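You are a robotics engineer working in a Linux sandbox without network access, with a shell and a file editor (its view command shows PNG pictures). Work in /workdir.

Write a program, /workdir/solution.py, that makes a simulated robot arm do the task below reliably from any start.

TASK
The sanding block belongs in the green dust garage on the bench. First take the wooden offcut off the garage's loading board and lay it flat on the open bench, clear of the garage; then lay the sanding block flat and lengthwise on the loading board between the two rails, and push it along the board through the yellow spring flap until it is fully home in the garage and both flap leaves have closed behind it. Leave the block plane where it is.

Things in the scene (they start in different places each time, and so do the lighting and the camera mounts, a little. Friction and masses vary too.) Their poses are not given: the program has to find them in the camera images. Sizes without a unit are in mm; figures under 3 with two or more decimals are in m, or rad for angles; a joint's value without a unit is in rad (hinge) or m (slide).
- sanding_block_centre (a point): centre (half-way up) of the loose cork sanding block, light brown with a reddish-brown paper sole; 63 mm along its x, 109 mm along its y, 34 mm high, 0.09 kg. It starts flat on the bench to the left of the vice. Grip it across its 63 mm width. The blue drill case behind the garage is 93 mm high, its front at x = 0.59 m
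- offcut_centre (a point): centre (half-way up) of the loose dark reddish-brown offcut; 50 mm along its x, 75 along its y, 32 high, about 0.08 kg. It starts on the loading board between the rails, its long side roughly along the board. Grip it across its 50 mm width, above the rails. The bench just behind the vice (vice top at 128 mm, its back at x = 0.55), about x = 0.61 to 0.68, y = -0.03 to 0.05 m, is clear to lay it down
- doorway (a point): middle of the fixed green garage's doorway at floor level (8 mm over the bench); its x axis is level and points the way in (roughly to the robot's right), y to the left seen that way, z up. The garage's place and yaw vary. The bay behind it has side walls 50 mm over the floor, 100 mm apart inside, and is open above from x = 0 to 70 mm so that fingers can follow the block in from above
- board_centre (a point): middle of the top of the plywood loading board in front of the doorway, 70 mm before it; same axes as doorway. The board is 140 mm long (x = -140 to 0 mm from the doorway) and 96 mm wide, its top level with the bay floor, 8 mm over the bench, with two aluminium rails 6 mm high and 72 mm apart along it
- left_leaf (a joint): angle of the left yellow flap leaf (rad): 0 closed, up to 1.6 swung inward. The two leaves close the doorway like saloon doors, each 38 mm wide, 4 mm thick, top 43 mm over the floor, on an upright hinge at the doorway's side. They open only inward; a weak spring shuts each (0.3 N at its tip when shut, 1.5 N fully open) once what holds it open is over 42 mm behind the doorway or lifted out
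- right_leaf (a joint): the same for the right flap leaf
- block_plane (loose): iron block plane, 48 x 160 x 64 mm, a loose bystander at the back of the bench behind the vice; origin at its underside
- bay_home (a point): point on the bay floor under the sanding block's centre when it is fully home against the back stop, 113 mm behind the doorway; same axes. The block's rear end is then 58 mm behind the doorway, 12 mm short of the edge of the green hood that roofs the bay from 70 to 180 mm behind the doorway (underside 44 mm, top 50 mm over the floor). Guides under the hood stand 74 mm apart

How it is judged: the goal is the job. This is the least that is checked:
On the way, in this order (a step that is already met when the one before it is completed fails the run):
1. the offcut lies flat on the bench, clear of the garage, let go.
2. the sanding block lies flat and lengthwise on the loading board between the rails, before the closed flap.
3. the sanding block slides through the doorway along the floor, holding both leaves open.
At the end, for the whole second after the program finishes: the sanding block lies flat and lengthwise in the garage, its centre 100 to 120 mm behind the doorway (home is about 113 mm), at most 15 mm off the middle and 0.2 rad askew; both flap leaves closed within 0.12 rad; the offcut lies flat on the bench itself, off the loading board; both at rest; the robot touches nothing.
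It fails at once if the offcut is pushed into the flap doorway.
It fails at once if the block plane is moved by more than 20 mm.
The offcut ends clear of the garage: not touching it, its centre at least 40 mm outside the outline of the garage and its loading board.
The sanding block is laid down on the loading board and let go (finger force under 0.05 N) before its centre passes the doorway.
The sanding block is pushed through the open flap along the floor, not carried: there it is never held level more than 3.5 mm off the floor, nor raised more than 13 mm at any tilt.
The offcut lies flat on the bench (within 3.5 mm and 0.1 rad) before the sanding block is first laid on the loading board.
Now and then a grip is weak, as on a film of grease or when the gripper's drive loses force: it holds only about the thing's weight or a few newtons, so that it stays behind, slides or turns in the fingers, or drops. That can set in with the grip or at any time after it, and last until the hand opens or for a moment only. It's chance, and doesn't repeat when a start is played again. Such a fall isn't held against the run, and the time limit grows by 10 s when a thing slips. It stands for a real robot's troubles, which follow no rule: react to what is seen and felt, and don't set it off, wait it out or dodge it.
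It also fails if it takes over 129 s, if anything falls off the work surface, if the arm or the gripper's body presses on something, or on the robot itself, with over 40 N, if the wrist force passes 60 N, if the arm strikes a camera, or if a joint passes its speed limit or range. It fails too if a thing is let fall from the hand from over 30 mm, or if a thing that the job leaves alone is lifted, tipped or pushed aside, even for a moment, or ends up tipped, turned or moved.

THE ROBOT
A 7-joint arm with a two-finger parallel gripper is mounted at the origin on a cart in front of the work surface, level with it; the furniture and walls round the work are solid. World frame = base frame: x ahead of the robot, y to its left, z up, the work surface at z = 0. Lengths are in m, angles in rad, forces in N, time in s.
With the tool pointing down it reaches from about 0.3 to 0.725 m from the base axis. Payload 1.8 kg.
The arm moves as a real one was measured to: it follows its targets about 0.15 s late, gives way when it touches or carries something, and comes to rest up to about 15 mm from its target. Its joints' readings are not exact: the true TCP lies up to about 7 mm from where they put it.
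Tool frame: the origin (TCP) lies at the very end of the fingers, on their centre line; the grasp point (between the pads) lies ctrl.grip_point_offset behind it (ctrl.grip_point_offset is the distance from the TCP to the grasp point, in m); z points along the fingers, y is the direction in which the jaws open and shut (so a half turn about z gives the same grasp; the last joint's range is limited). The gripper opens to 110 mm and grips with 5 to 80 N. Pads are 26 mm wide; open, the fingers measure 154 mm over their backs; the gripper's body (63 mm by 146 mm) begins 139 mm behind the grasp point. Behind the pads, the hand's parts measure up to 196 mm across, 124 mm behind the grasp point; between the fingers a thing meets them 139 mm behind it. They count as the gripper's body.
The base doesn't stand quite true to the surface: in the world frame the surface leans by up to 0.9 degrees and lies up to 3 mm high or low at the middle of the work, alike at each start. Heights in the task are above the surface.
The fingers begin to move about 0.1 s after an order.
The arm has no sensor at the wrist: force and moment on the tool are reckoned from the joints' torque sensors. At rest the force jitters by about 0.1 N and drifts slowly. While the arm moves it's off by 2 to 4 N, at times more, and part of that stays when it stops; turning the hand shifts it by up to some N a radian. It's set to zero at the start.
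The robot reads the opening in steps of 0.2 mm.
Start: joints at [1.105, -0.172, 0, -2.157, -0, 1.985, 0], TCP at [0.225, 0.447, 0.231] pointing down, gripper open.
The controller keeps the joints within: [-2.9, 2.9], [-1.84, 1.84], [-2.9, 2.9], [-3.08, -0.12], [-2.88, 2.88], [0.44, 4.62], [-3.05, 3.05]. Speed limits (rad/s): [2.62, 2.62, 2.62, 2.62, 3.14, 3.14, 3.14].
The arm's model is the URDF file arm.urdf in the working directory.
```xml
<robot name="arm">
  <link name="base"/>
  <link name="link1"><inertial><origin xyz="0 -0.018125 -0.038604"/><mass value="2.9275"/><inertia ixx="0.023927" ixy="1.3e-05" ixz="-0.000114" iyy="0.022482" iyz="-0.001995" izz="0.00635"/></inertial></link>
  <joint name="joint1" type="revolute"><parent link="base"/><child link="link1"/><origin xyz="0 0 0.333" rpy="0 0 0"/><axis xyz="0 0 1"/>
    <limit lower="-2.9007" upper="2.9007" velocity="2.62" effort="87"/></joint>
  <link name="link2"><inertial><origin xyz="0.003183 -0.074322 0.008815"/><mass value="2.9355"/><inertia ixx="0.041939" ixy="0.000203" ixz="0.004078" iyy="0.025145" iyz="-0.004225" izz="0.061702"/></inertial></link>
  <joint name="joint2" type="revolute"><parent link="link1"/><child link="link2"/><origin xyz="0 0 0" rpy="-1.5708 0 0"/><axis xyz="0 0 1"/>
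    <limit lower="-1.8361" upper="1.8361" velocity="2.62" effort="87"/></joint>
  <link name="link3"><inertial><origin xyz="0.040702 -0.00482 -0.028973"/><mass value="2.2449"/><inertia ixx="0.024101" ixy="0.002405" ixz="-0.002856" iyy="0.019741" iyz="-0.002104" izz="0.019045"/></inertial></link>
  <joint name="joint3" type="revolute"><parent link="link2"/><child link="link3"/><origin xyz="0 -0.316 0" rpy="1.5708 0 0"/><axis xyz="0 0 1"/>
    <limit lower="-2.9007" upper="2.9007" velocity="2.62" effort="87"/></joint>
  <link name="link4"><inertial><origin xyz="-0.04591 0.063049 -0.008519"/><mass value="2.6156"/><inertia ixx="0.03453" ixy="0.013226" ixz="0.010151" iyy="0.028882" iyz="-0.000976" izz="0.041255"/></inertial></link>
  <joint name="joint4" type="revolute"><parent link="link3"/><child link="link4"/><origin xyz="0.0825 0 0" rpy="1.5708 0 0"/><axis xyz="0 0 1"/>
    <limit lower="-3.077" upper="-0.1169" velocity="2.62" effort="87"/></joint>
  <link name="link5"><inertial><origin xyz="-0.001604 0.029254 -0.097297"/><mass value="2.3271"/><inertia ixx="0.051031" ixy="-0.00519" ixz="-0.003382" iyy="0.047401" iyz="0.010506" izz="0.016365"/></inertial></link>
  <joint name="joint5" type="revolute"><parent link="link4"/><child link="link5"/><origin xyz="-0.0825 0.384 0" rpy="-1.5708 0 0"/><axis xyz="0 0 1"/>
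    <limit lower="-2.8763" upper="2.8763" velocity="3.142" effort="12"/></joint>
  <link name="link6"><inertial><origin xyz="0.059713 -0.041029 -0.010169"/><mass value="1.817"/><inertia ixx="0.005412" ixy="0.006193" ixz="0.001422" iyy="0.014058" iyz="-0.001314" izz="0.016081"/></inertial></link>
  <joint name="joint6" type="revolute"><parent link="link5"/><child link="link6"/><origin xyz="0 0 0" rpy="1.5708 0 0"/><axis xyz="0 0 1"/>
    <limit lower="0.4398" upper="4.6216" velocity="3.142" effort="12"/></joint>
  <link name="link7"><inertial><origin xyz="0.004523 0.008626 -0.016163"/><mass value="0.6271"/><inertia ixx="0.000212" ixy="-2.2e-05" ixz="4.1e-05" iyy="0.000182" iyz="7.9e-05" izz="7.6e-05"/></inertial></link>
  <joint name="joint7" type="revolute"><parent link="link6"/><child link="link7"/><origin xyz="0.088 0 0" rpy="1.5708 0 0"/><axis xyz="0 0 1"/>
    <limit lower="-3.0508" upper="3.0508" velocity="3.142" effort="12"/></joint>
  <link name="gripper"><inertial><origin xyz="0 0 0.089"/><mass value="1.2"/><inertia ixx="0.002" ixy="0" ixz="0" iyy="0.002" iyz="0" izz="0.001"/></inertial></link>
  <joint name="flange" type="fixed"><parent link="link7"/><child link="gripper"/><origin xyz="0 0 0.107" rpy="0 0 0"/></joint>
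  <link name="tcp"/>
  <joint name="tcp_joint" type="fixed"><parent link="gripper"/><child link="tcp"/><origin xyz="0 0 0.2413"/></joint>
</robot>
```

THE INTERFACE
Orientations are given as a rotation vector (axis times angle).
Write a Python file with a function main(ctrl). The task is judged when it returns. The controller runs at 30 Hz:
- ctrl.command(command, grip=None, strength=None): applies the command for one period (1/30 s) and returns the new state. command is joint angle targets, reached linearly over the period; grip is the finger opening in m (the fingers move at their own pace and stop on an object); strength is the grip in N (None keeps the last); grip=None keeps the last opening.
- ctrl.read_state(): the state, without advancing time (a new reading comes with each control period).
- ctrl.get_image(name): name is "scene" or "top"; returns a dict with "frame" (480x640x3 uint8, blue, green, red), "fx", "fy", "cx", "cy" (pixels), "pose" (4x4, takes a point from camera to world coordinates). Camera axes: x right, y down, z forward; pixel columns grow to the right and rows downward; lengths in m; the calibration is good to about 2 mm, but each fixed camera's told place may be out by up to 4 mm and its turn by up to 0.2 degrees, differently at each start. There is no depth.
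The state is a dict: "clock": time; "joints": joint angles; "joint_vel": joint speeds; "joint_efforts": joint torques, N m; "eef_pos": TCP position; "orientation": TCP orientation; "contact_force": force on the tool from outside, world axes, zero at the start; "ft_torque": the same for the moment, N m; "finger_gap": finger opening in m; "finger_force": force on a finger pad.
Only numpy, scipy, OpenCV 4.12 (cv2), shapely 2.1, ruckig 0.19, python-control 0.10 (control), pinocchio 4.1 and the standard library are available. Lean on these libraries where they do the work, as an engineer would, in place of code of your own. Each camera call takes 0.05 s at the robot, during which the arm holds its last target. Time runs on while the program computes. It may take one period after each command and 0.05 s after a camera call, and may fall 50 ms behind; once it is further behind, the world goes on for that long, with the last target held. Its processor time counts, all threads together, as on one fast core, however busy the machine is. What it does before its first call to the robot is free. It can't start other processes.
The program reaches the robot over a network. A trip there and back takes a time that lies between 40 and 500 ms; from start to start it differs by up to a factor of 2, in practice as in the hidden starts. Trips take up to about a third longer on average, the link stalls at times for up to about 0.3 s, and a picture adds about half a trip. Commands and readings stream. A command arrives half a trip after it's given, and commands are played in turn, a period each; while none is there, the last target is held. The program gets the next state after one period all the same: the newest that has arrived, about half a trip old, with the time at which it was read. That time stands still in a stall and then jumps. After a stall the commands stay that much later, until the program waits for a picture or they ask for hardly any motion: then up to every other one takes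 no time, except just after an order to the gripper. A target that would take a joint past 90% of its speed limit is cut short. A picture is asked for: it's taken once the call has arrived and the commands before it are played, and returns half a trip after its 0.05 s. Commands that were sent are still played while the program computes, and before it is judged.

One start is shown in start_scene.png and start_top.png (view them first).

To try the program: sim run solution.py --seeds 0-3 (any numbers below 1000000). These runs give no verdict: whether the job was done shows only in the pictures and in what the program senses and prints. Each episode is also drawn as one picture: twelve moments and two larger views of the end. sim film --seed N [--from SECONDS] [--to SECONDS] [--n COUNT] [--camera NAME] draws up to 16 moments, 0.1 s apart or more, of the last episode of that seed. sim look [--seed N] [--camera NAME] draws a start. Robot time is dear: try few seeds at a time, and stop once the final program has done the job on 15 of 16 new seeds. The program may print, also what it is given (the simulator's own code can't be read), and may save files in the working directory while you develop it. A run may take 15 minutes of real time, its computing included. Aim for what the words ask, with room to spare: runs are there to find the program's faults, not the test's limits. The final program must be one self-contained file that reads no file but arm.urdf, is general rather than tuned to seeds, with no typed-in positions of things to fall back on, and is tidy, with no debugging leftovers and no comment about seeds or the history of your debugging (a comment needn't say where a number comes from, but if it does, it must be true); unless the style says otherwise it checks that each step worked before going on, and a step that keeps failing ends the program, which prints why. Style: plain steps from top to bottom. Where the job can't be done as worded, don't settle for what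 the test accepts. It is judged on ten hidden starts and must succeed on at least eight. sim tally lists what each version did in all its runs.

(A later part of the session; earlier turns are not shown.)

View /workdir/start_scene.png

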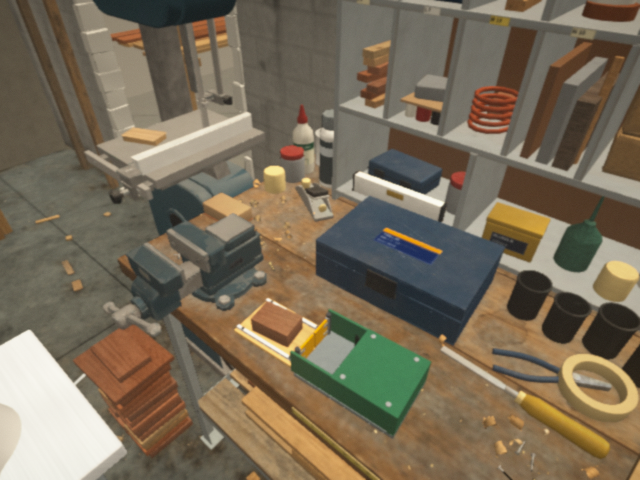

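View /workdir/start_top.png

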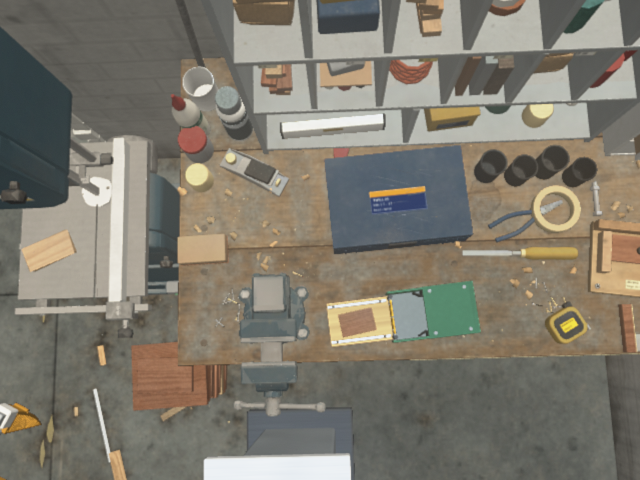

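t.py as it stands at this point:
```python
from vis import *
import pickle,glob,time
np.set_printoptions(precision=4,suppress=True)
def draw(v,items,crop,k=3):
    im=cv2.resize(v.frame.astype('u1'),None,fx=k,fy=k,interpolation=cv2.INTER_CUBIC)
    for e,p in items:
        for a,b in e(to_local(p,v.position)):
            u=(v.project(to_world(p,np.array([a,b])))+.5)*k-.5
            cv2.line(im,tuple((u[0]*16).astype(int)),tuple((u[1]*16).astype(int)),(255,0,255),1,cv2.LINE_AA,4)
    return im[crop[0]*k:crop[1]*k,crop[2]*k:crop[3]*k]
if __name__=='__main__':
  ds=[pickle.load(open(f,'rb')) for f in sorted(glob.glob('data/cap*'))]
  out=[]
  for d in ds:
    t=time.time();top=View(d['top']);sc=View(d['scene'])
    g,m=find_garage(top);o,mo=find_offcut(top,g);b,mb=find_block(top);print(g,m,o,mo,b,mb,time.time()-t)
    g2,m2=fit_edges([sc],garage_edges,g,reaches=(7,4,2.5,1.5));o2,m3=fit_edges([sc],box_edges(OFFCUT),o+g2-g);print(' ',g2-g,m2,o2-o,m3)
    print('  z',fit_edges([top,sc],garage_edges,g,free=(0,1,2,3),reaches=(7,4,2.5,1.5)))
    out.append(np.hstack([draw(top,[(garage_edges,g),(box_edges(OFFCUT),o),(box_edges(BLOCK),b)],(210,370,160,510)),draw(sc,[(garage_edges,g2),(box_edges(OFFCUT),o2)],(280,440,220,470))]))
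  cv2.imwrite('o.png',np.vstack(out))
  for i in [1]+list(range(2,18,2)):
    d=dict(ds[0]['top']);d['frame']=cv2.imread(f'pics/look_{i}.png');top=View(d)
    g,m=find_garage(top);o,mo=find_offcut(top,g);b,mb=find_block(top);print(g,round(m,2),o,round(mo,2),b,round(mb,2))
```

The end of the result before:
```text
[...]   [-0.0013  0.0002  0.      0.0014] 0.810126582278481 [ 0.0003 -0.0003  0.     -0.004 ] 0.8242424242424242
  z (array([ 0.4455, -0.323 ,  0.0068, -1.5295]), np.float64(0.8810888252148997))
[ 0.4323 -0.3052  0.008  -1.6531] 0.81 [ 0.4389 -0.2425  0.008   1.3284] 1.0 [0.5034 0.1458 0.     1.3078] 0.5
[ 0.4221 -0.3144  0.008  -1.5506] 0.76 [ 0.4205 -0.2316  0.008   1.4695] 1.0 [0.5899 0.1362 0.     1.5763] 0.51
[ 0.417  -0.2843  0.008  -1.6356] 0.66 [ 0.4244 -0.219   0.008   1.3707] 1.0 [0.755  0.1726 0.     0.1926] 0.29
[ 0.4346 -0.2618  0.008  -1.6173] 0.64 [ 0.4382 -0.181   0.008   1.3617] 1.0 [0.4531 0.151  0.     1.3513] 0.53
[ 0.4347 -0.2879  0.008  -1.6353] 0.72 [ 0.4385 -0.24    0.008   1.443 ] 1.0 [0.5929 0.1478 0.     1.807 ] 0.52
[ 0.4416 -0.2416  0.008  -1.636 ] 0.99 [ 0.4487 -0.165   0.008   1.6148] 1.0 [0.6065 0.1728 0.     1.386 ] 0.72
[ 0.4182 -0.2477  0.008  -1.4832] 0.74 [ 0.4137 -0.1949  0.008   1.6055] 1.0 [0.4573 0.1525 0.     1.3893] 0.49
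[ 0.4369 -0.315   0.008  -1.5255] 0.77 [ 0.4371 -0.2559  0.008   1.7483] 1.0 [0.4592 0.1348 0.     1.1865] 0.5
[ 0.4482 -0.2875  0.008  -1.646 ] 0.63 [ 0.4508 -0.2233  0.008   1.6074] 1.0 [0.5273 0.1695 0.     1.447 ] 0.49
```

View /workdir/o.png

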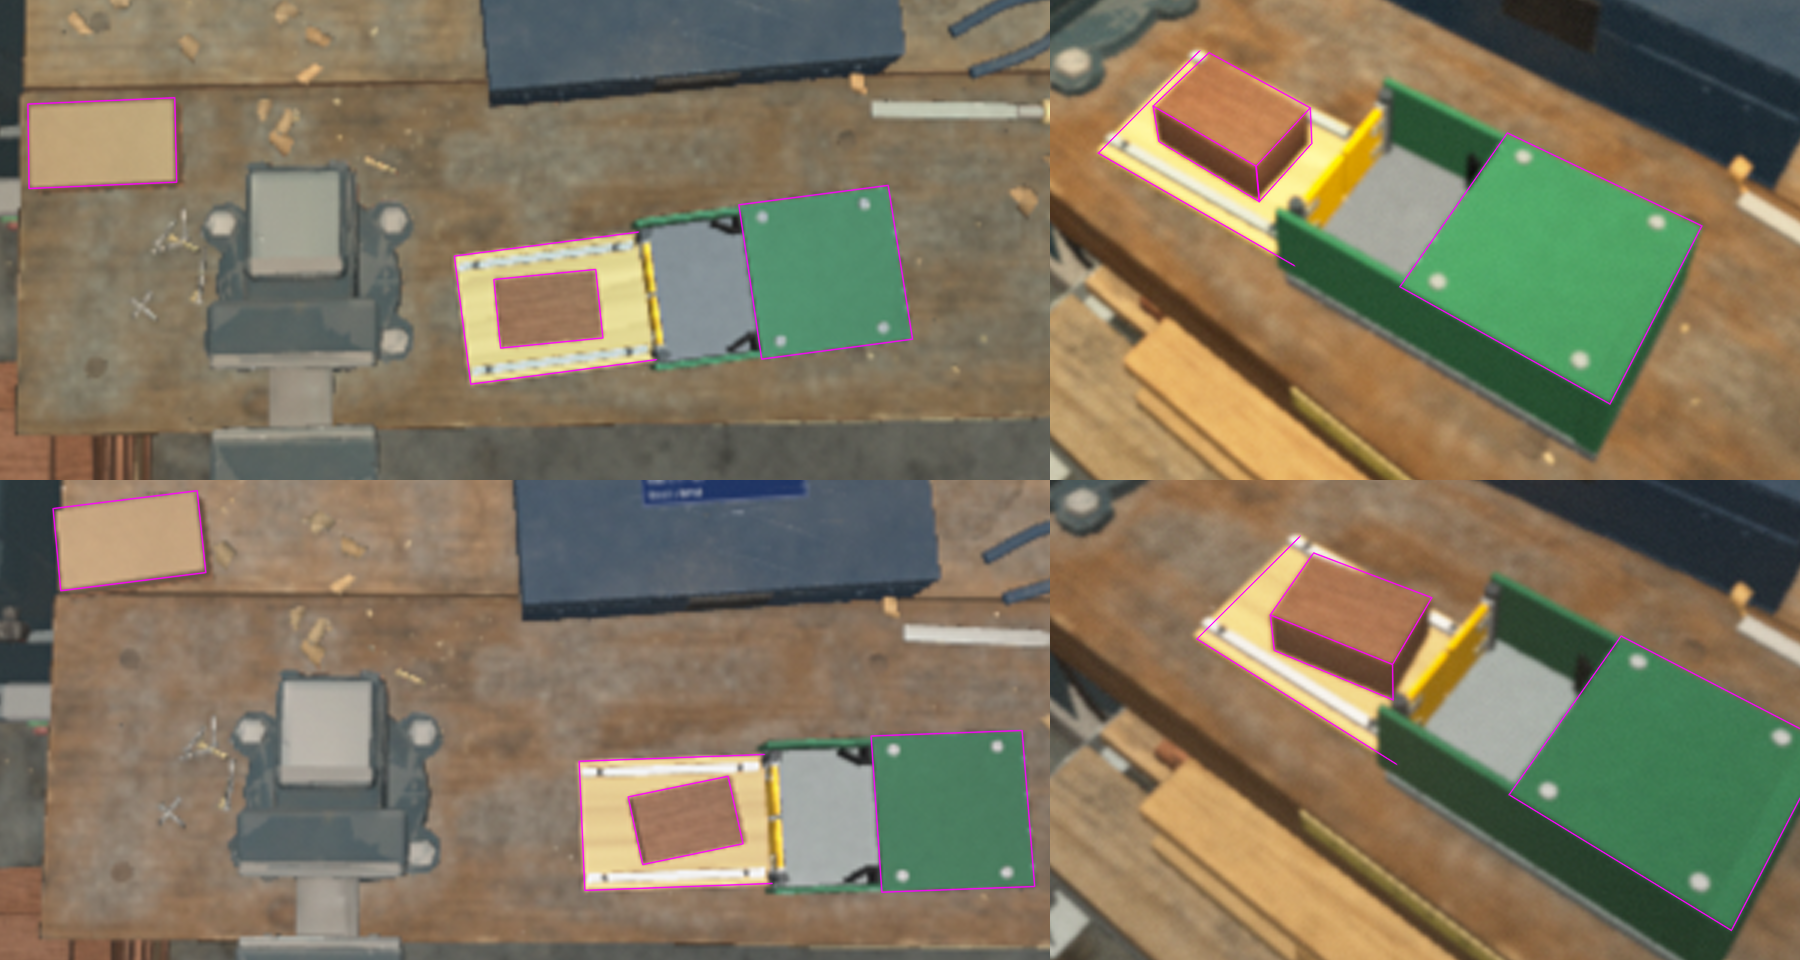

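```bash
cd /workdir; cat > exp1.py <<'E'
import pinocchio as pin, pickle
from scipy.spatial.transform import Rotation
DT=1/30
class Arm:
    def __init__(s,ctrl):
        s.ctrl=ctrl; s.model=pin.buildModelFromUrdf('arm.urdf'); s.data=s.model.createData(); s.tcp=s.model.getFrameId('tcp')
        s.state=ctrl.read_state(); s.q=np.array(s.state['joints']); s.goal=s.pose(); s.log=[]; s.grip=None; s.strength=None; s.tag=''
    def pose(s):
        R=Rotation.from_rotvec(s.state['orientation']).as_matrix()
        return np.array([*s.state['eef_pos'],np.arctan2(R[1,0],R[0,0])])
    def ik(s,p):
        R=turn(p[3])@np.diag([1,-1,-1]); q=s.q.copy()
        for _ in range(3):
            J=pin.computeFrameJacobian(s.model,s.data,q,s.tcp,pin.LOCAL_WORLD_ALIGNED); M=pin.updateFramePlacement(s.model,s.data,s.tcp)
            e=np.r_[p[:3]-M.translation,pin.log3(R@M.rotation.T)]
            J[:,2]=0; q+=J.T@np.linalg.solve(J@J.T+1e-6*np.eye(6),e)
        return q
    def step(s):
        s.q=s.ik(s.goal); s.state=s.ctrl.command(s.q,s.grip,s.strength); s.log.append((s.tag,s.goal.copy(),s.q.copy(),s.pose(),s.state))
    def move(s,p,T,stop=None):
        a=s.goal.copy(); n=int(T*30)
        for i in range(1,n+1):
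            u=i/n; s.goal=a+(np.array(p)-a)*(u if stop else u**3*(10-15*u+6*u*u)); s.step()
            if stop and stop(): return
    def wait(s,T):
        for i in range(int(T*30)): s.step()
def main(ctrl):
    a=Arm(ctrl); pics={}
    def snap(n): pics[n]={c:ctrl.get_image(c) for c in('top','scene')}
    snap('start'); top=View(pics['start']['top']); g,_=find_garage(top); o,_=find_offcut(top,g); print(g,o)
    h=np.pi/2+wrap(o[3]-np.pi/2,np.pi)
    a.tag='park';a.move([.31,.08,.23,np.pi/2],2.5); a.wait(1); snap('park')
    a.tag='over';a.move([o[0],o[1],.2,h],2); a.grip=0;a.strength=20
    a.tag='down';a.move([o[0],o[1],.07,h],1.5); a.wait(1.5); snap('hover')
    a.tag='touch'; f0=a.state['contact_force'][2]
    a.move([o[0],o[1],.01,h],5,lambda:a.state['contact_force'][2]-f0>8); a.wait(1.2);snap('touch')
    a.tag='up';a.move([o[0],o[1],.07,h],1); a.grip=.1; a.wait(1.5)
    for k,(dx,dy) in enumerate([(2,0),(4,0),(6,0),(4,0),(2,0),(0,0),(0,3),(0,0)]):
        a.tag='s%d'%k;a.move([o[0]+dx/1e3,o[1]+dy/1e3,.07,h],.2); a.wait(.9)
    a.tag='down2';a.move([o[0],o[1],.024,h],1.5); a.wait(1); snap('open')
    a.tag='grip'; a.grip=0;a.strength=40; a.wait(2); snap('grip')
    a.tag='rel'; a.grip=.08; a.wait(1.2)
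    a.tag='park2';a.move([o[0],o[1],.2,h],1.5);a.move([.31,.08,.23,np.pi/2],2); a.wait(1); snap('park2')
    pickle.dump((a.log,pics),open('data/exp1.pkl','wb'))
E
cat vis.py exp1.py > run1.py; sim run run1.py --seeds 0
cat > t2.py <<'E'
import pickle,numpy as np,cv2
np.set_printoptions(precision=1,suppress=True,linewidth=200)
log,pics=pickle.load(open('data/exp1.pkl','rb'))
for i,(t,g,q,p,s) in enumerate(log):
    last=i+1==len(log) or log[i+1][0]!=t
    if last or (i%5==0 and t in('touch','grip','rel','down','park')): print(i,t,round(s['clock'],2),g*1e3,(p-g)*1e3,(s['joints']-q)*1e3,s['contact_force'],round(s['finger_gap']*1e3,1),round(s['finger_force'],1))
cv2.imwrite('o.png',np.vstack([np.hstack([pics[n][c]['frame'] for n in ('park','touch','grip')]) for c in ('top','scene')]))
E
python3 t2.py
```

View /workdir/o.png

```text
seed 0: ran (45.18 s, 0.26 s of it while the program computed)
  peaks (forces smoothed over 0.04 s; joint_speed as a share of its limit): {'wrist_N': 17.49, 'joint_speed': 0.33}
  printed:
    [ 0.44571814 -0.32316379  0.008      -1.53005285] [ 0.44356465 -0.25722008  0.008       1.77705595]
seed 0 drawn, picture: /workdir/pics/film_3_0.png
1 run
0 park 1.39 [ 224.6  446.7  229.6 1105. ] [-0.  0. -0. -0.] [ 0.   2.8 -0.   3.6  0.  -3.6  0. ] [-0.1 -0.5 -0. ] 110.6 0.0
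5 park 1.52 [ 225.   445.1  229.6 1107.1] [-0.4  1.7 -0.  -2.1] [ 2.2  6.7 -0.   7.8  0.  -3.9  4.3] [ 0.1 -0.4  0. ] 110.6 0.0
10 park 1.66 [ 226.7  437.6  229.6 1116.7] [ -2.1   9.2  -0.  -11.6] [12.2 24.5 -0.  26.7  0.  -4.9 23.9] [ 0.3 -0.4  0.1] 110.6 0.0
15 park 1.9 [ 230.4  421.6  229.6 1137. ] [ -5.9  25.2  -0.1 -32. ] [34.5 62.2 -0.  65.7  0.  -6.3 66.4] [ 0.4 -0.4 -0.1] 110.6 0.0
20 park 2.05 [ 236.3  396.3  229.6 1169.1] [-11.8  50.4  -0.4 -64.1] [ 72.  121.1  -0.  123.6   0.   -6.  136.1] [ 0.7  0.2 -0.7] 110.6 0.0
25 park 2.21 [ 244.2  362.4  229.7 1212.1] [ -19.6   82.8   -1.8 -108.5] [125.8 197.1  -0.  192.1   0.   -1.3 234.3] [-1.5  2.2 -1. ] 110.6 0.0
30 park 2.35 [ 253.7  321.8  229.7 1263.7] [ -25.7  116.7   -4.2 -155.9] [188.7 277.8  -0.7 256.    0.   10.  343.9] [-0.5  0.5 -2.8] 110.6 0.0
35 park 2.54 [ 264.1  277.1  229.8 1320.4] [ -27.   139.    -4.8 -188.6] [247.6 323.8  -4.4 281.    0.   28.2 431.9] [-1.4  1.8 -0.8] 110.6 0.0
40 park 2.67 [ 274.7  231.5  229.8 1378.4] [ -31.1  162.8   -4.  -221.8] [323.1 355.9  -6.7 292.5   0.   49.9 538.5] [-1.5  2.3 -1.2] 110.6 0.0
45 park 2.9 [ 284.8  188.1  229.9 1433.5] [ -28.1  151.8   -3.1 -215. ] [349.6 303.9 -11.3 229.5   0.   58.6 554.2] [-0.4  1.2 -0.8] 110.6 0.0
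50 park 3.0 [ 293.7  149.9  229.9 1482. ] [ -30.8  163.1   -2.8 -232.4] [411.1 291.7 -13.6 209.9   0.   64.9 631.3] [-0.9  0.7 -1.7] 110.6 0.0
55 park 3.17 [ 300.9  119.3  230.  1520.9] [ -27.6  147.1   -2.4 -215.7] [407.6 224.7 -17.1 152.2   0.   55.5 608.7] [-0.3  1.5 -1.3] 110.6 0.0
60 park 3.4 [ 305.9   97.7  230.  1548.3] [ -19.   105.4   -1.8 -165.3] [319.2 125.6 -19.5  79.    0.   34.2 468.9] [-3.  -0.8 -0.5] 110.6 0.0
65 park 3.57 [ 308.8   85.3  230.  1564.1] [ -16.5   90.4   -1.4 -139.5] [283.   81.6 -19.5  48.4   0.   28.7 407.4] [-3.6  1.2 -0.4] 110.6 0.0
70 park 3.67 [ 309.9   80.5  230.  1570.1] [ -13.1   76.    -1.9 -118.1] [242.2  62.9 -19.5  35.    0.   23.2 345.4] [-3.5  2.   0.2] 110.6 0.0
75 park 3.89 [ 310.    80.   230.  1570.8] [ -2.4  33.8  -2.  -69.1] [112.1  33.4 -19.5  15.8   0.   14.6 166.7] [-1.9  0.1 -0.4] 110.6 0.0
80 park 4.03 [ 310.    80.   230.  1570.8] [  1.2  17.7  -1.9 -45.3] [ 61.7  24.5 -19.5  10.3   0.   13.1  92.6] [-2.9  1.5 -0.5] 110.6 0.0
85 park 4.22 [ 310.    80.   230.  1570.8] [  3.7   6.9  -2.1 -25.3] [ 28.   21.5 -19.5   7.8   0.   13.   38.8] [-1.1  0.7 -0.5] 110.6 0.0
90 park 4.33 [ 310.    80.   230.  1570.8] [  4.1   4.9  -2.2 -19.7] [ 21.4  21.5 -19.2   7.6   0.   13.   26.9] [-2.5  0.4 -2.1] 110.6 0.0
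95 park 4.56 [ 310.    80.   230.  1570.8] [  4.1   5.   -2.2 -15.7] [ 20.4  21.5 -16.8   7.6   0.   13.   23.6] [-2.6  0.3 -1.7] 110.6 0.0
100 park 4.67 [ 310.    80.   230.  1570.8] [  4.1   5.   -2.2 -15.3] [ 20.4  21.5 -16.5   7.6   0.   13.   23.5] [-3.   0.2 -1.8] 110.6 0.0
104 park 4.83 [ 310.    80.   230.  1570.8] [  4.1   5.   -2.2 -15.2] [ 20.4  21.5 -16.5   7.6   0.   13.   23.4] [-3.   0.1 -1.5] 110.6 0.0
164 over 8.12 [ 443.6 -257.2  200.  1777.1] [-35.   67.5   4.8 -70. ] [ 105.3 -195.4  -16.8 -191.3    0.    -1.5  159.2] [-3.8  0.6 -0.2] 110.6 0.0
165 down 8.16 [ 443.6 -257.2  200.  1777.1] [-31.8  59.7   3.7 -64.8] [  93.  -173.7  -16.8 -172.6    0.    -0.   141.6] [-2.3 -0.7 -1.6] 110.6 0.0
170 down 8.34 [ 443.6 -257.2  197.5 1777.1] [-17.3  25.6   1.5 -41.1] [ 43.5 -77.3 -16.8 -79.    0.   -5.   68.1] [-3.5 -1.5  0.3] 110.6 0.0
175 down 8.5 [ 443.6 -257.2  187.3 1777.1] [ -8.6   8.8   9.2 -28. ] [ 22.6 -35.5 -16.8 -13.2   0.  -30.9  34. ] [-2.2  0.6 -0.8] 110.6 0.0
180 down 8.67 [ 443.6 -257.2  168.3 1777.1] [ -4.2   2.8  27.4 -21. ] [ 16.8 -33.7 -16.8  37.2   0.  -79.3  21.1] [-4.5 -0.3 -1. ] 110.6 0.0
185 down 8.84 [ 443.6 -257.2  143.1 1777.1] [ -3.3   2.7  52.8 -18.8] [  16.8  -62.3  -16.    73.5    0.  -143.6   19.7] [-3.9  0.5 -0.7] 61.7 0.0
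190 down 8.96 [ 443.6 -257.2  116.3 1777.1] [ -3.4   2.8  79.1 -18.6] [  16.8  -98.6  -15.9  104.5    0.  -211.9   19.6] [-4.5 -0.4  0. ] 14.2 0.0
195 down 9.18 [ 443.6 -257.2   93.2 1777.1] [ -6.    4.3  90.5 -18.6] [  16.8 -117.2  -15.9  119.5    0.  -261.9   19.4] [-3.2  0.8  1.9] 0.4 0.0
200 down 9.33 [ 443.6 -257.2   77.5 1777.1] [ -6.6   4.6  84.3 -18.5] [  16.8 -118.   -15.9  104.8    0.  -254.1   19.2] [-2.6  0.9 -0.1] 0.4 0.0
205 down 9.45 [ 443.6 -257.2   70.8 1777.1] [ -7.    4.7  71.7 -18.4] [  16.8 -106.1  -15.9   85.     0.  -224.5   19.1] [-3.8 -0.1 -0. ] 0.4 0.0
210 down 9.68 [ 443.6 -257.2   70.  1777.1] [ -7.4   4.8  34.8 -18.4] [  16.8  -54.8  -15.9   42.6    0.  -131.6   19. ] [-3.4 -1.2 -1. ] 0.4 0.0
215 down 9.82 [ 443.6 -257.2   70.  1777.1] [ -7.2   4.6  16.3 -18.4] [ 16.8 -25.  -15.9  25.8   0.  -84.4  19. ] [-2.9 -0.1  0.2] 0.4 0.0
220 down 9.93 [ 443.6 -257.2   70.  1777.1] [ -6.9   4.3   6.2 -18.3] [ 16.8  -6.8 -15.9  18.5   0.  -58.5  19. ] [-4.6 -0.9  0.8] 0.4 0.0
225 down 10.18 [ 443.6 -257.2   70.  1777.1] [ -5.7   3.5  -2.2 -18.3] [ 16.8  10.4 -15.9  14.9   0.  -35.6  19. ] [-2.7  1.1 -0. ] 0.4 0.0
230 down 10.35 [ 443.6 -257.2   70.  1777.1] [ -5.3   3.3  -2.1 -18.3] [ 16.8  10.4 -15.9  14.9   0.  -34.4  19. ] [-2.8  0.3  0.4] 0.4 0.0
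235 down 10.5 [ 443.6 -257.2   70.  1777.1] [ -5.3   3.2  -2.1 -18.3] [ 16.8  10.4 -15.9  14.9   0.  -34.3  19. ] [-2.8  0.6  0.3] 0.4 0.0
240 down 10.64 [ 443.6 -257.2   70.  1777.1] [ -5.3   3.3  -2.1 -18.3] [ 16.8  10.4 -15.9  14.9   0.  -34.3  19. ] [-2.9  0.4  0.3] 0.4 0.0
245 down 10.79 [ 443.6 -257.2   70.  1777.1] [ -5.3   3.3  -2.1 -18.3] [ 16.8  10.4 -15.9  14.9   0.  -34.3  19. ] [-2.9  0.5  0.3] 0.4 0.0
250 down 10.99 [ 443.6 -257.2   70.  1777.1] [ -5.3   3.2  -2.1 -18.3] [ 16.8  10.4 -15.9  14.9   0.  -34.3  19. ] [-2.9  0.7  0.3] 0.4 0.0
254 down 11.15 [ 443.6 -257.2   70.  1777.1] [ -5.3   3.3  -2.1 -18.3] [ 16.8  10.4 -15.9  14.9   0.  -34.3  19. ] [-2.9  0.5  0.3] 0.4 0.0
255 touch 12.35 [ 443.6 -257.2   69.6 1777.1] [ -5.3   3.3  -1.7 -18.3] [ 16.8   9.7 -15.9  15.2   0.  -35.3  19. ] [-2.8  0.6  0.2] 0.4 0.0
260 touch 12.54 [ 443.6 -257.2   67.6 1777.1] [ -5.3   3.3   0.3 -18.3] [ 16.8   6.  -15.9  16.5   0.  -40.3  19. ] [-2.8  0.6  0.1] 0.4 0.0
265 touch 12.72 [ 443.6 -257.2   65.6 1777.1] [ -5.3   3.3   2.3 -18.3] [ 16.8   2.3 -15.9  17.9   0.  -45.4  19. ] [-2.8  0.7  0.1] 0.4 0.0
270 touch 12.86 [ 443.6 -257.2   63.6 1777.1] [ -5.3   3.2   4.3 -18.3] [ 16.8  -1.4 -15.9  19.2   0.  -50.4  19. ] [-2.7  0.6  0.1] 0.4 0.0
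275 touch 12.98 [ 443.6 -257.2   61.6 1777.1] [ -5.3   3.3   6.2 -18.3] [ 16.8  -5.2 -15.9  20.3   0.  -55.2  19. ] [-2.6  0.5  0.4] 0.4 0.0
280 touch 13.18 [ 443.6 -257.2   59.6 1777.1] [ -5.8   3.5   6.8 -18.3] [ 16.8  -8.  -15.9  18.1   0.  -55.5  19. ] [-3.   0.7  0.7] 0.4 0.0
285 touch 13.36 [ 443.6 -257.2   57.6 1777.1] [ -5.9   3.6   6.4 -18.2] [ 16.8  -8.  -15.9  17.1   0.  -54.5  19. ] [-4.8 -0.7  0.4] 0.4 0.0
290 touch 13.54 [ 443.6 -257.2   55.6 1777.1] [ -5.8   3.5   6.1 -18.2] [ 16.8  -7.2 -15.9  17.2   0.  -53.8  19. ] [-5.2  1.3  0. ] 0.4 0.0
295 touch 13.72 [ 443.6 -257.2   53.6 1777.1] [ -5.8   3.5   6.  -18.2] [ 16.8  -7.1 -15.9  17.2   0.  -53.7  19. ] [-3.8 -0.5 -0.8] 0.4 0.0
300 touch 13.88 [ 443.6 -257.2   51.6 1777.1] [ -5.8   3.5   6.  -18.2] [ 16.8  -7.3 -15.9  17.    0.  -53.7  19. ] [-3.7  1.2  0.4] 0.4 0.0
305 touch 14.01 [ 443.6 -257.2   49.6 1777.1] [ -5.8   3.5   6.5 -18.2] [ 16.8  -8.4 -15.9  17.2   0.  -55.   19. ] [-4.3  1.1  0.1] 0.4 0.0
310 touch 14.2 [ 443.6 -257.2   47.6 1777.1] [ -5.8   3.4   6.6 -18.2] [ 16.8  -8.5 -15.9  17.3   0.  -55.1  19. ] [-4.5  0.7  0.1] 0.4 0.0
315 touch 14.37 [ 443.6 -257.2   45.6 1777.1] [ -5.8   3.4   6.7 -18.2] [ 16.8  -9.  -15.8  17.    0.  -55.4  19. ] [-4.3  0.5  0.1] 0.4 0.0
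320 touch 14.54 [ 443.6 -257.2   43.6 1777.1] [ -5.8   3.4   6.5 -18.2] [ 16.8  -8.9 -15.9  16.7   0.  -55.   19. ] [-4.6 -0.6 -0. ] 0.4 0.0
325 touch 14.72 [ 443.6 -257.2   41.6 1777.1] [ -5.8   3.4   6.4 -18.2] [ 16.8  -8.7 -15.9  16.6   0.  -54.7  19. ] [-4.1  0.1 -1. ] 0.4 0.0
330 touch 14.87 [ 443.6 -257.2   39.6 1777.1] [ -5.8   3.4   6.6 -18.2] [ 16.8  -9.2 -15.9  16.7   0.  -55.2  19. ] [-3.6 -0.5 -0.5] 0.4 0.0
335 touch 15.03 [ 443.6 -257.2   37.6 1777.1] [ -5.8   3.3   7.2 -18.2] [ 16.8 -10.5 -15.9  16.9   0.  -56.6  19. ] [-4.5  0.7  2.5] 0.4 1.6
340 touch 15.21 [ 443.6 -257.2   35.6 1777.1] [ -5.8   3.3   9.2 -18.2] [ 16.8 -14.6 -15.9  17.6   0.  -61.4  19. ] [-4.9  0.   3.2] 0.4 1.7
345 touch 15.37 [ 443.6 -257.2   33.6 1777.1] [ -5.8   3.3  11.  -18.2] [ 16.8 -18.7 -15.9  17.7   0.  -65.2  19. ] [-5.1  0.2  4.9] 0.4 2.8
350 touch 15.49 [ 443.6 -257.2   31.6 1777.1] [ -5.8   3.4  12.9 -18.2] [ 16.8 -22.8 -15.9  18.1   0.  -69.4  19. ] [-5.6  0.2  6.4] 0.4 3.5
355 touch 15.61 [ 443.6 -257.2   29.6 1777.1] [ -5.8   3.4  14.8 -18.2] [ 16.8 -27.  -15.8  18.4   0.  -73.7  19. ] [-5.5  0.2  7.8] 0.4 4.2
360 touch 15.88 [ 443.6 -257.2   28.8 1777.1] [ -5.8   3.4  15.3 -18.1] [ 16.8 -28.7 -15.8  17.8   0.  -74.2  19. ] [-5.8  1.1 11. ] 0.4 5.9
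365 touch 16.02 [ 443.6 -257.2   28.8 1777.1] [ -5.8   3.4  15.2 -18.1] [ 16.8 -28.7 -15.8  17.4   0.  -73.5  19. ] [-6.1  1.7 12.7] 0.4 6.7
370 touch 16.19 [ 443.6 -257.2   28.8 1777.1] [ -5.8   3.4  15.1 -18.1] [ 16.8 -28.7 -15.8  16.9   0.  -72.6  19. ] [-6.3  1.9 14.7] 0.4 7.7
375 touch 16.36 [ 443.6 -257.2   28.8 1777.1] [ -5.8   3.4  15.  -18.1] [ 16.8 -28.7 -15.8  16.5   0.  -72.   19. ] [-7.1  2.2 16.7] 0.4 8.5
380 touch 16.55 [ 443.6 -257.2   28.8 1777.1] [ -5.8   3.4  15.  -18.1] [ 16.8 -28.7 -15.8  16.5   0.  -72.   19. ] [-7.2  2.3 16.7] 0.4 8.5
385 touch 16.72 [ 443.6 -257.2   28.8 1777.1] [ -5.8   3.4  15.  -18.1] [ 16.8 -28.7 -15.8  16.5   0.  -72.   19. ] [-7.2  2.3 16.7] 0.4 8.5
390 touch 16.88 [ 443.6 -257.2   28.8 1777.1] [ -5.8   3.4  15.  -18.1] [ 16.8 -28.7 -15.8  16.5   0.  -72.   19. ] [-7.1  2.2 16.6] 0.4 8.5
393 touch 16.94 [ 443.6 -257.2   28.8 1777.1] [ -5.8   3.4  15.  -18.1] [ 16.8 -28.7 -15.8  16.5   0.  -72.   19. ] [-7.3  2.1 16.6] 0.4 8.5
468 up 20.73 [ 443.6 -257.2   70.  1777.1] [  3.2  -1.6  -5.1 -18. ] [ 16.8  13.3 -15.8  -0.1   0.   20.7  19. ] [-3.4  0.7  0.3] 99.9 0.0
501 s0 21.73 [ 445.6 -257.2   70.  1777.1] [  1.6  -0.9  -5.  -16.4] [ 14.8   8.8 -14.3  -6.1   0.   22.2  17. ] [-3.   1.3 -1. ] 99.9 0.0
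534 s1 22.84 [ 447.6 -257.2   70.  1777.1] [  0.2  -0.4  -4.9 -15.1] [ 12.9   4.3 -12.9 -11.6   0.   23.7  15.1] [-2.9  0.8 -1.1] 99.9 0.0
567 s2 23.96 [ 449.6 -257.2   70.  1777.1] [  0.   -0.5  -3.7 -13.6] [ 11.   -0.3 -11.3 -14.9   0.   25.2  13.2] [-3.8 -1.  -1.2] 99.9 0.0
600 s3 25.13 [ 447.6 -257.2   70.  1777.1] [  2.   -0.5  -3.8 -13.6] [ 12.9   4.3 -11.3  -8.9   0.   23.5  15.1] [-3.8 -1.2 -1.2] 99.9 0.0
633 s4 26.23 [ 445.6 -257.2   70.  1777.1] [  3.   -0.8  -3.9 -15. ] [ 13.3   8.8 -11.3  -2.9   0.   20.2  17. ] [-3.9 -1.2  0.2] 99.9 0.0
666 s5 27.32 [ 443.6 -257.2   70.  1777.1] [  3.9  -1.4  -4.1 -17. ] [ 13.3  13.3 -11.3   3.1   0.   16.8  19. ] [-3.4 -0.6 -0.5] 99.9 0.0
699 s6 28.36 [ 443.6 -254.2   70.  1777.1] [  4.   -2.9  -4.4 -14.6] [ 8.2 17.3 -9.   7.9  0.  14.2 13.9] [-3.9 -0.1 -0.2] 99.9 0.0
732 s7 29.52 [ 443.6 -257.2   70.  1777.1] [  3.5  -0.8  -4.4 -16.7] [11.3 13.3 -9.   2.7  0.  15.5 19. ] [-3.5  0.1 -0.9] 99.9 0.0
807 down2 32.02 [ 443.6 -257.2   24.  1777.1] [ -5.1   3.8  -1.1 -16.8] [ 11.3   6.6  -9.   13.9   0.  -36.4  19. ] [-3.8  0.1  0.2] 99.9 0.0
810 grip 33.38 [ 443.6 -257.2   24.  1777.1] [ -5.1   3.8  -1.1 -16.8] [ 11.3   6.6  -9.   13.9   0.  -36.4  19. ] [-3.8  0.1  0.3] 99.9 0.0
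815 grip 33.51 [ 443.6 -257.2   24.  1777.1] [ -5.1   3.8  -1.1 -16.8] [ 11.3   6.6  -9.   13.9   0.  -36.4  19. ] [-3.9  0.2  0.4] 99.9 0.0
820 grip 33.73 [ 443.6 -257.2   24.  1777.1] [ -5.1   3.8  -1.1 -16.8] [ 11.3   6.6  -9.   13.9   0.  -36.4  19. ] [-3.9  0.1  0.5] 99.9 0.0
825 grip 33.88 [ 443.6 -257.2   24.  1777.1] [ -5.1   3.8  -1.1 -16.8] [ 11.3   6.6  -9.   13.9   0.  -36.4  19. ] [-3.9 -0.   0.3] 88.5 0.0
830 grip 34.04 [ 443.6 -257.2   24.  1777.1] [ -4.9   3.7  -1.1 -16.8] [ 11.2   6.6  -9.   13.8  -0.  -35.7  18.9] [-3.8  0.1  1.4] 48.1 39.8
835 grip 34.14 [ 443.6 -257.2   24.  1777.1] [ -4.9   3.7  -1.1 -16.8] [ 11.2   6.6  -9.   13.8  -0.  -35.7  18.9] [-3.9  0.2  1.6] 48.1 39.8
840 grip 34.34 [ 443.6 -257.2   24.  1777.1] [ -4.9   3.7  -1.1 -16.8] [ 11.2   6.6  -9.   13.8  -0.  -35.7  18.9] [-3.7  0.3  1.7] 48.1 39.8
845 grip 34.54 [ 443.6 -257.2   24.  1777.1] [ -4.9   3.7  -1.1 -16.8] [ 11.2   6.6  -9.   13.8  -0.  -35.7  18.9] [-3.9  0.4  1.8] 48.1 39.8
850 grip 34.69 [ 443.6 -257.2   24.  1777.1] [ -4.9   3.7  -1.1 -16.8] [ 11.2   6.6  -9.   13.8  -0.  -35.7  18.9] [-3.9  0.2  1.8] 48.1 39.8
855 grip 34.87 [ 443.6 -257.2   24.  1777.1] [ -4.9   3.7  -1.1 -16.8] [ 11.2   6.6  -9.   13.8  -0.  -35.7  18.9] [-3.8  0.2  1.8] 48.1 39.8
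860 grip 35.04 [ 443.6 -257.2   24.  1777.1] [ -4.9   3.7  -1.1 -16.8] [ 11.2   6.6  -9.   13.8  -0.  -35.7  18.9] [-3.8  0.4  1.8] 48.1 39.8
865 grip 35.18 [ 443.6 -257.2   24.  1777.1] [ -4.9   3.7  -1.1 -16.8] [ 11.2   6.6  -9.   13.8  -0.  -35.7  18.9] [-3.9  0.3  1.7] 48.1 39.8
867 grip 35.25 [ 443.6 -257.2   24.  1777.1] [ -4.9   3.7  -1.1 -16.8] [ 11.2   6.6  -9.   13.8  -0.  -35.7  18.9] [-3.9  0.2  1.9] 48.1 39.8
870 rel 36.64 [ 443.6 -257.2   24.  1777.1] [ -4.9   3.7  -1.1 -16.8] [ 11.2   6.6  -9.   13.8  -0.  -35.7  18.9] [-3.8  0.1  1.7] 48.1 39.8
875 rel 36.91 [ 443.6 -257.2   24.  1777.1] [ -4.9   3.7  -1.1 -16.8] [ 11.2   6.6  -9.   13.8  -0.  -35.7  18.9] [-3.8  0.2  1.8] 48.1 39.8
880 rel 37.07 [ 443.6 -257.2   24.  1777.1] [ -4.9   3.7  -1.1 -16.8] [ 11.2   6.6  -9.   13.8  -0.  -35.7  18.9] [-3.8  0.2  1.8] 48.1 39.8
885 rel 37.23 [ 443.6 -257.2   24.  1777.1] [ -4.9   3.7  -1.1 -16.8] [ 11.2   6.6  -9.   13.8  -0.  -35.5  18.9] [-3.7 -0.6  0.7] 62.3 0.0
890 rel 37.42 [ 443.6 -257.2   24.  1777.1] [ -4.9   3.7  -1.1 -16.8] [ 11.2   6.6  -9.   13.8  -0.  -35.5  18.9] [-3.4 -0.8  0.8] 79.5 0.0
895 rel 37.5 [ 443.6 -257.2   24.  1777.1] [ -4.9   3.7  -1.1 -16.8] [ 11.2   6.6  -9.   13.8  -0.  -35.5  18.9] [-3.2 -1.1  0.8] 79.9 0.0
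900 rel 37.74 [ 443.6 -257.2   24.  1777.1] [ -4.9   3.7  -1.1 -16.8] [ 11.2   6.6  -9.   13.8  -0.  -35.5  18.9] [-3.6 -1.3  1. ] 79.9 0.0
903 rel 37.84 [ 443.6 -257.2   24.  1777.1] [ -4.9   3.7  -1.1 -16.8] [ 11.2   6.6  -9.   13.8  -0.  -35.5  18.9] [-3.4 -1.2  1. ] 79.9 0.0
1038 park2 42.29 [ 310.    80.   230.  1570.8] [ 5.6 -1.7 -2.1 18.2] [-15.1  19.3  11.1   6.2  -0.1  13.1 -25.1] [-2.4 -0.5 -1.3] 79.9 0.0
```

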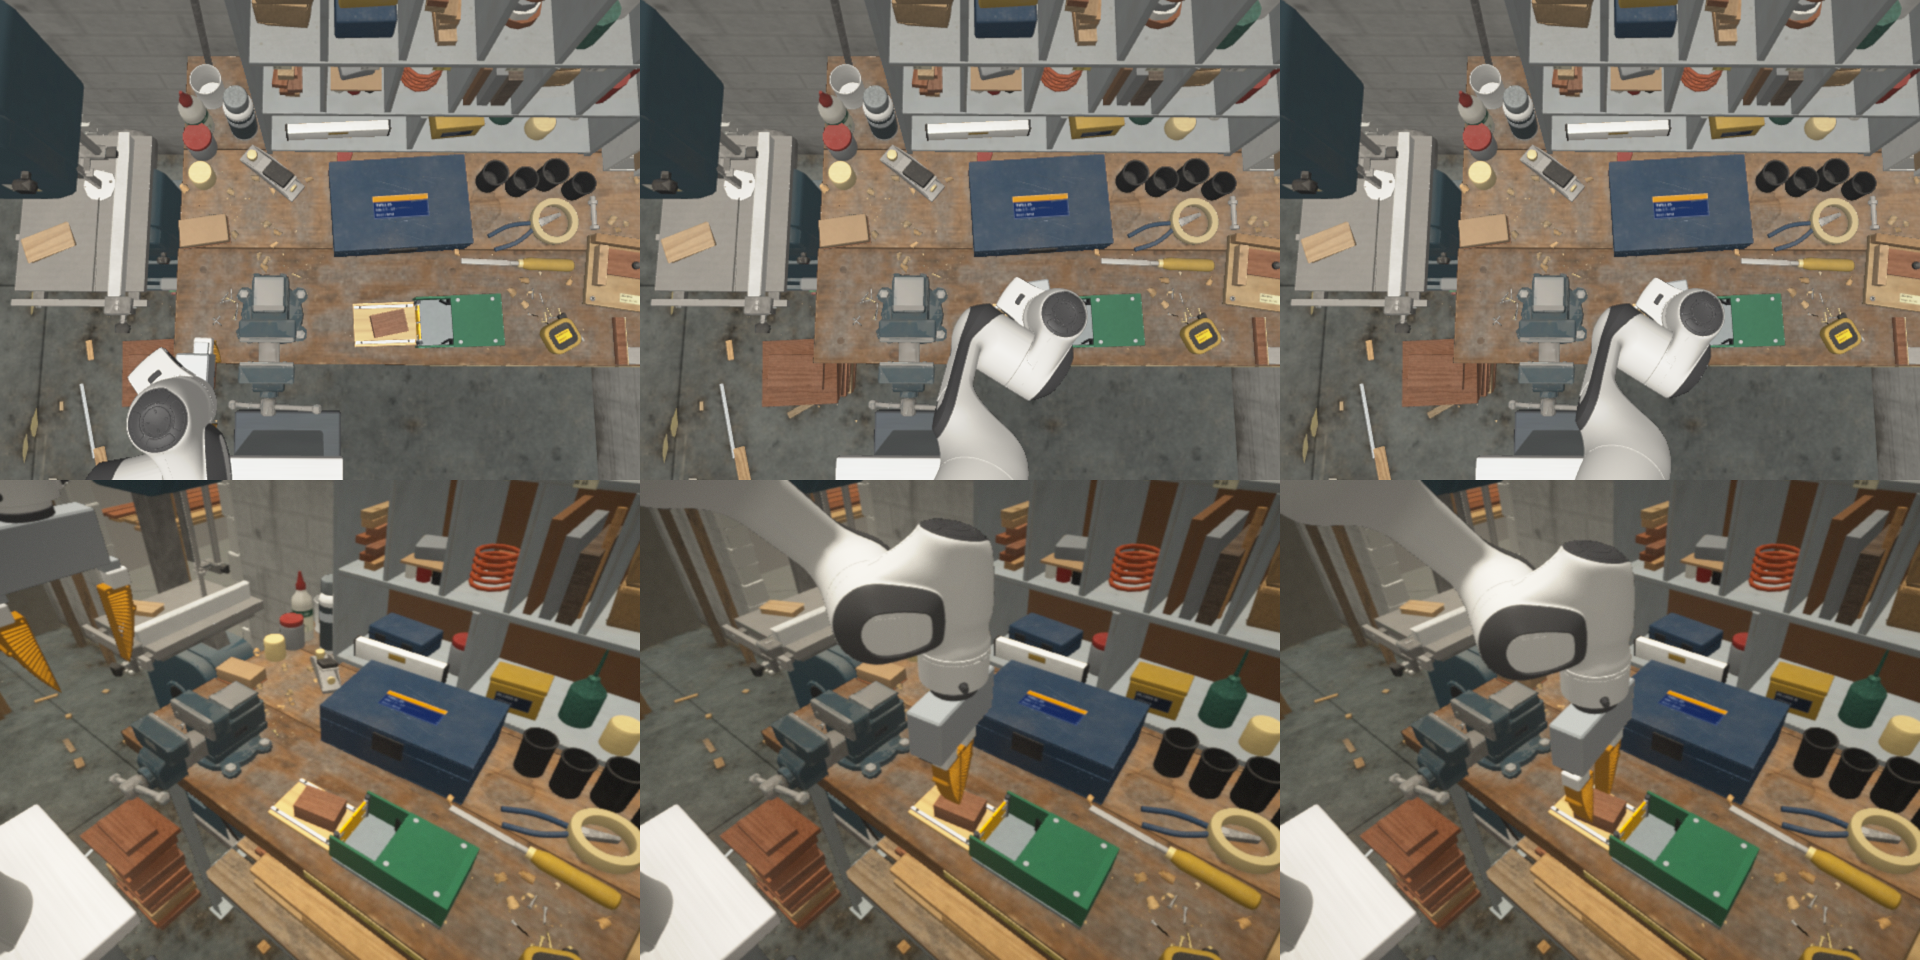

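```bash
cd /workdir; cat > t3.py <<'E'
import pickle,numpy as np,pinocchio as pin
np.set_printoptions(precision=2,suppress=True,linewidth=200)
log,pics=pickle.load(open('data/exp1.pkl','rb'))
m=pin.buildModelFromUrdf('arm.urdf');d=m.createData();f=m.getFrameId('tcp');fl=m.getFrameId('gripper')
def K(q,fr):
    J=pin.computeFrameJacobian(m,d,q,fr,pin.LOCAL_WORLD_ALIGNED);return np.diag([40,30,50,25,35,25,10.])+J.T@np.diag([750,750,750,15,15,15.])@J
for i,(t,g,q,p,s) in enumerate(log):
    if i+1==len(log) or log[i+1][0]!=t:
        e=q-s['joints'];dq=(s['joints']-log[i-30][4]['joints'])*1e3
        print(t.ljust(6),K(q,fl)@e,'dq',dq.round(0))
        if t=='touch':
            J=pin.computeFrameJacobian(m,d,q,f,pin.LOCAL_WORLD_ALIGNED);print('   ext',J.T@np.r_[s['contact_force']-[-3,.5,.3],0,0,0])
E
python3 t3.py
cat > t4.py <<'E'
from t import *
log,pics=pickle.load(open('data/exp1.pkl','rb'))
top=View(pics['start']['top']);sc=View(pics['start']['scene'])
g,m=find_garage(top);o,_=find_offcut(top,g)
o_s,_=fit_edges([sc],box_edges(OFFCUT),o)
o_g,mm=fit_edges([View(pics['grip']['scene'])],box_edges(OFFCUT),o_s)
o_p,m2=fit_edges([View(pics['park2']['scene'])],box_edges(OFFCUT),o_s)
o_t,m3=find_offcut(View(pics['park2']['top']),g)
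print(o,o_s,'\n',o_g-o_s,mm,o_p-o_s,m2,o_t-o,m3,log[860][3]-o)
cv2.imwrite('o.png',np.hstack([draw(View(pics[n]['scene']),[(box_edges(OFFCUT),o_g)] if n=='grip' else [],(230,380,250,380),4) for n in('hover','open','grip')]))
E
python3 t4.py
```

View /workdir/o.png

```text
park   [-0.86 -1.73  0.83 -0.03 -0.29 -0.61 -0.46] dq [-116.  -17.    3.  -11.   -0.   -3. -178.]
over   [-20.54  15.2  -15.79  10.96  -2.32   4.28  -2.65] dq [-655.  435.   -0.  278.    0.  161. -803.]
down   [-0.58 -1.61  0.88  0.5  -0.19  1.37 -0.46] dq [ 0.  0.  0.  0. -0.  2. -0.]
touch  [-0.57  6.13  0.89 -4.3  -0.19  1.22 -0.46] dq [ 0. -0.  0. -1.  0.  2.  0.]
   ext [-0.36 -6.99 -0.39  3.56 -0.1  -0.13 -0.  ]
up     [-0.6  -2.21  0.86  0.98 -0.19 -0.45 -0.46] dq [-0. -2.  0.  0. -0. -3. -0.]
s0     [-0.46 -2.11  0.85  1.56 -0.17 -0.34 -0.42] dq [-0. -0.  2. -0.  0. -0.  0.]
s1     [-0.29 -1.93  0.87  2.04 -0.16 -0.27 -0.38] dq [-0. -0.  1.  0.  0. -0.  0.]
s2     [-0.16 -1.35  0.85  1.94 -0.14 -0.36 -0.33] dq [ 0.  0.  2.  3. -0. -0. -0.]
s3     [-0.62 -1.45  0.46  1.37 -0.15 -0.45 -0.35] dq [-0. -0. -0.  0.  0. -0.  0.]
s4     [-0.7  -1.65  0.4   0.91 -0.16 -0.45 -0.4 ] dq [-1. -0.  0.  0.  0. -2. -0.]
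s5     [-0.66 -1.84  0.44  0.45 -0.19 -0.45 -0.44] dq [-2.  0. -0.  0.  0. -2. -0.]
s6     [ 0.04 -2.05  0.82  0.12 -0.15 -0.45 -0.36] dq [-0.  0.  2. -0.  0. -1.  0.]
s7     [-0.65 -1.97  0.25  0.63 -0.19 -0.35 -0.44] dq [-2.  0. -0. -0.  0. -0.  0.]
down2  [-0.64 -1.08  0.26  0.24 -0.18  1.37 -0.44] dq [ 0. 45. -0. -4. -0. 48. -0.]
grip   [-0.63 -1.07  0.27  0.22 -0.18  1.34 -0.44] dq [-0.  0.  0. -0.  0.  0. -0.]
rel    [-0.61 -1.06  0.28  0.21 -0.18  1.33 -0.44] dq [-0. -0.  0. -0.  0.  0. -0.]
park2  [ 0.62 -1.58 -0.54  0.02  0.26 -0.6   0.52] dq [174. -59.  -9. -30.  -0. -18. 216.]
[ 0.4436 -0.2572  0.008   1.7771] [ 0.4439 -0.2575  0.008   1.7724] 
 [-0.0027 -0.0012  0.     -0.0084] 0.6545454545454545 [-0.0026 -0.001   0.      0.0032] 0.8242424242424242 [-0.0025 -0.001   0.      0.0005] 0.8055555555555556 [-0.0049  0.0037  0.0149 -0.0168]
```

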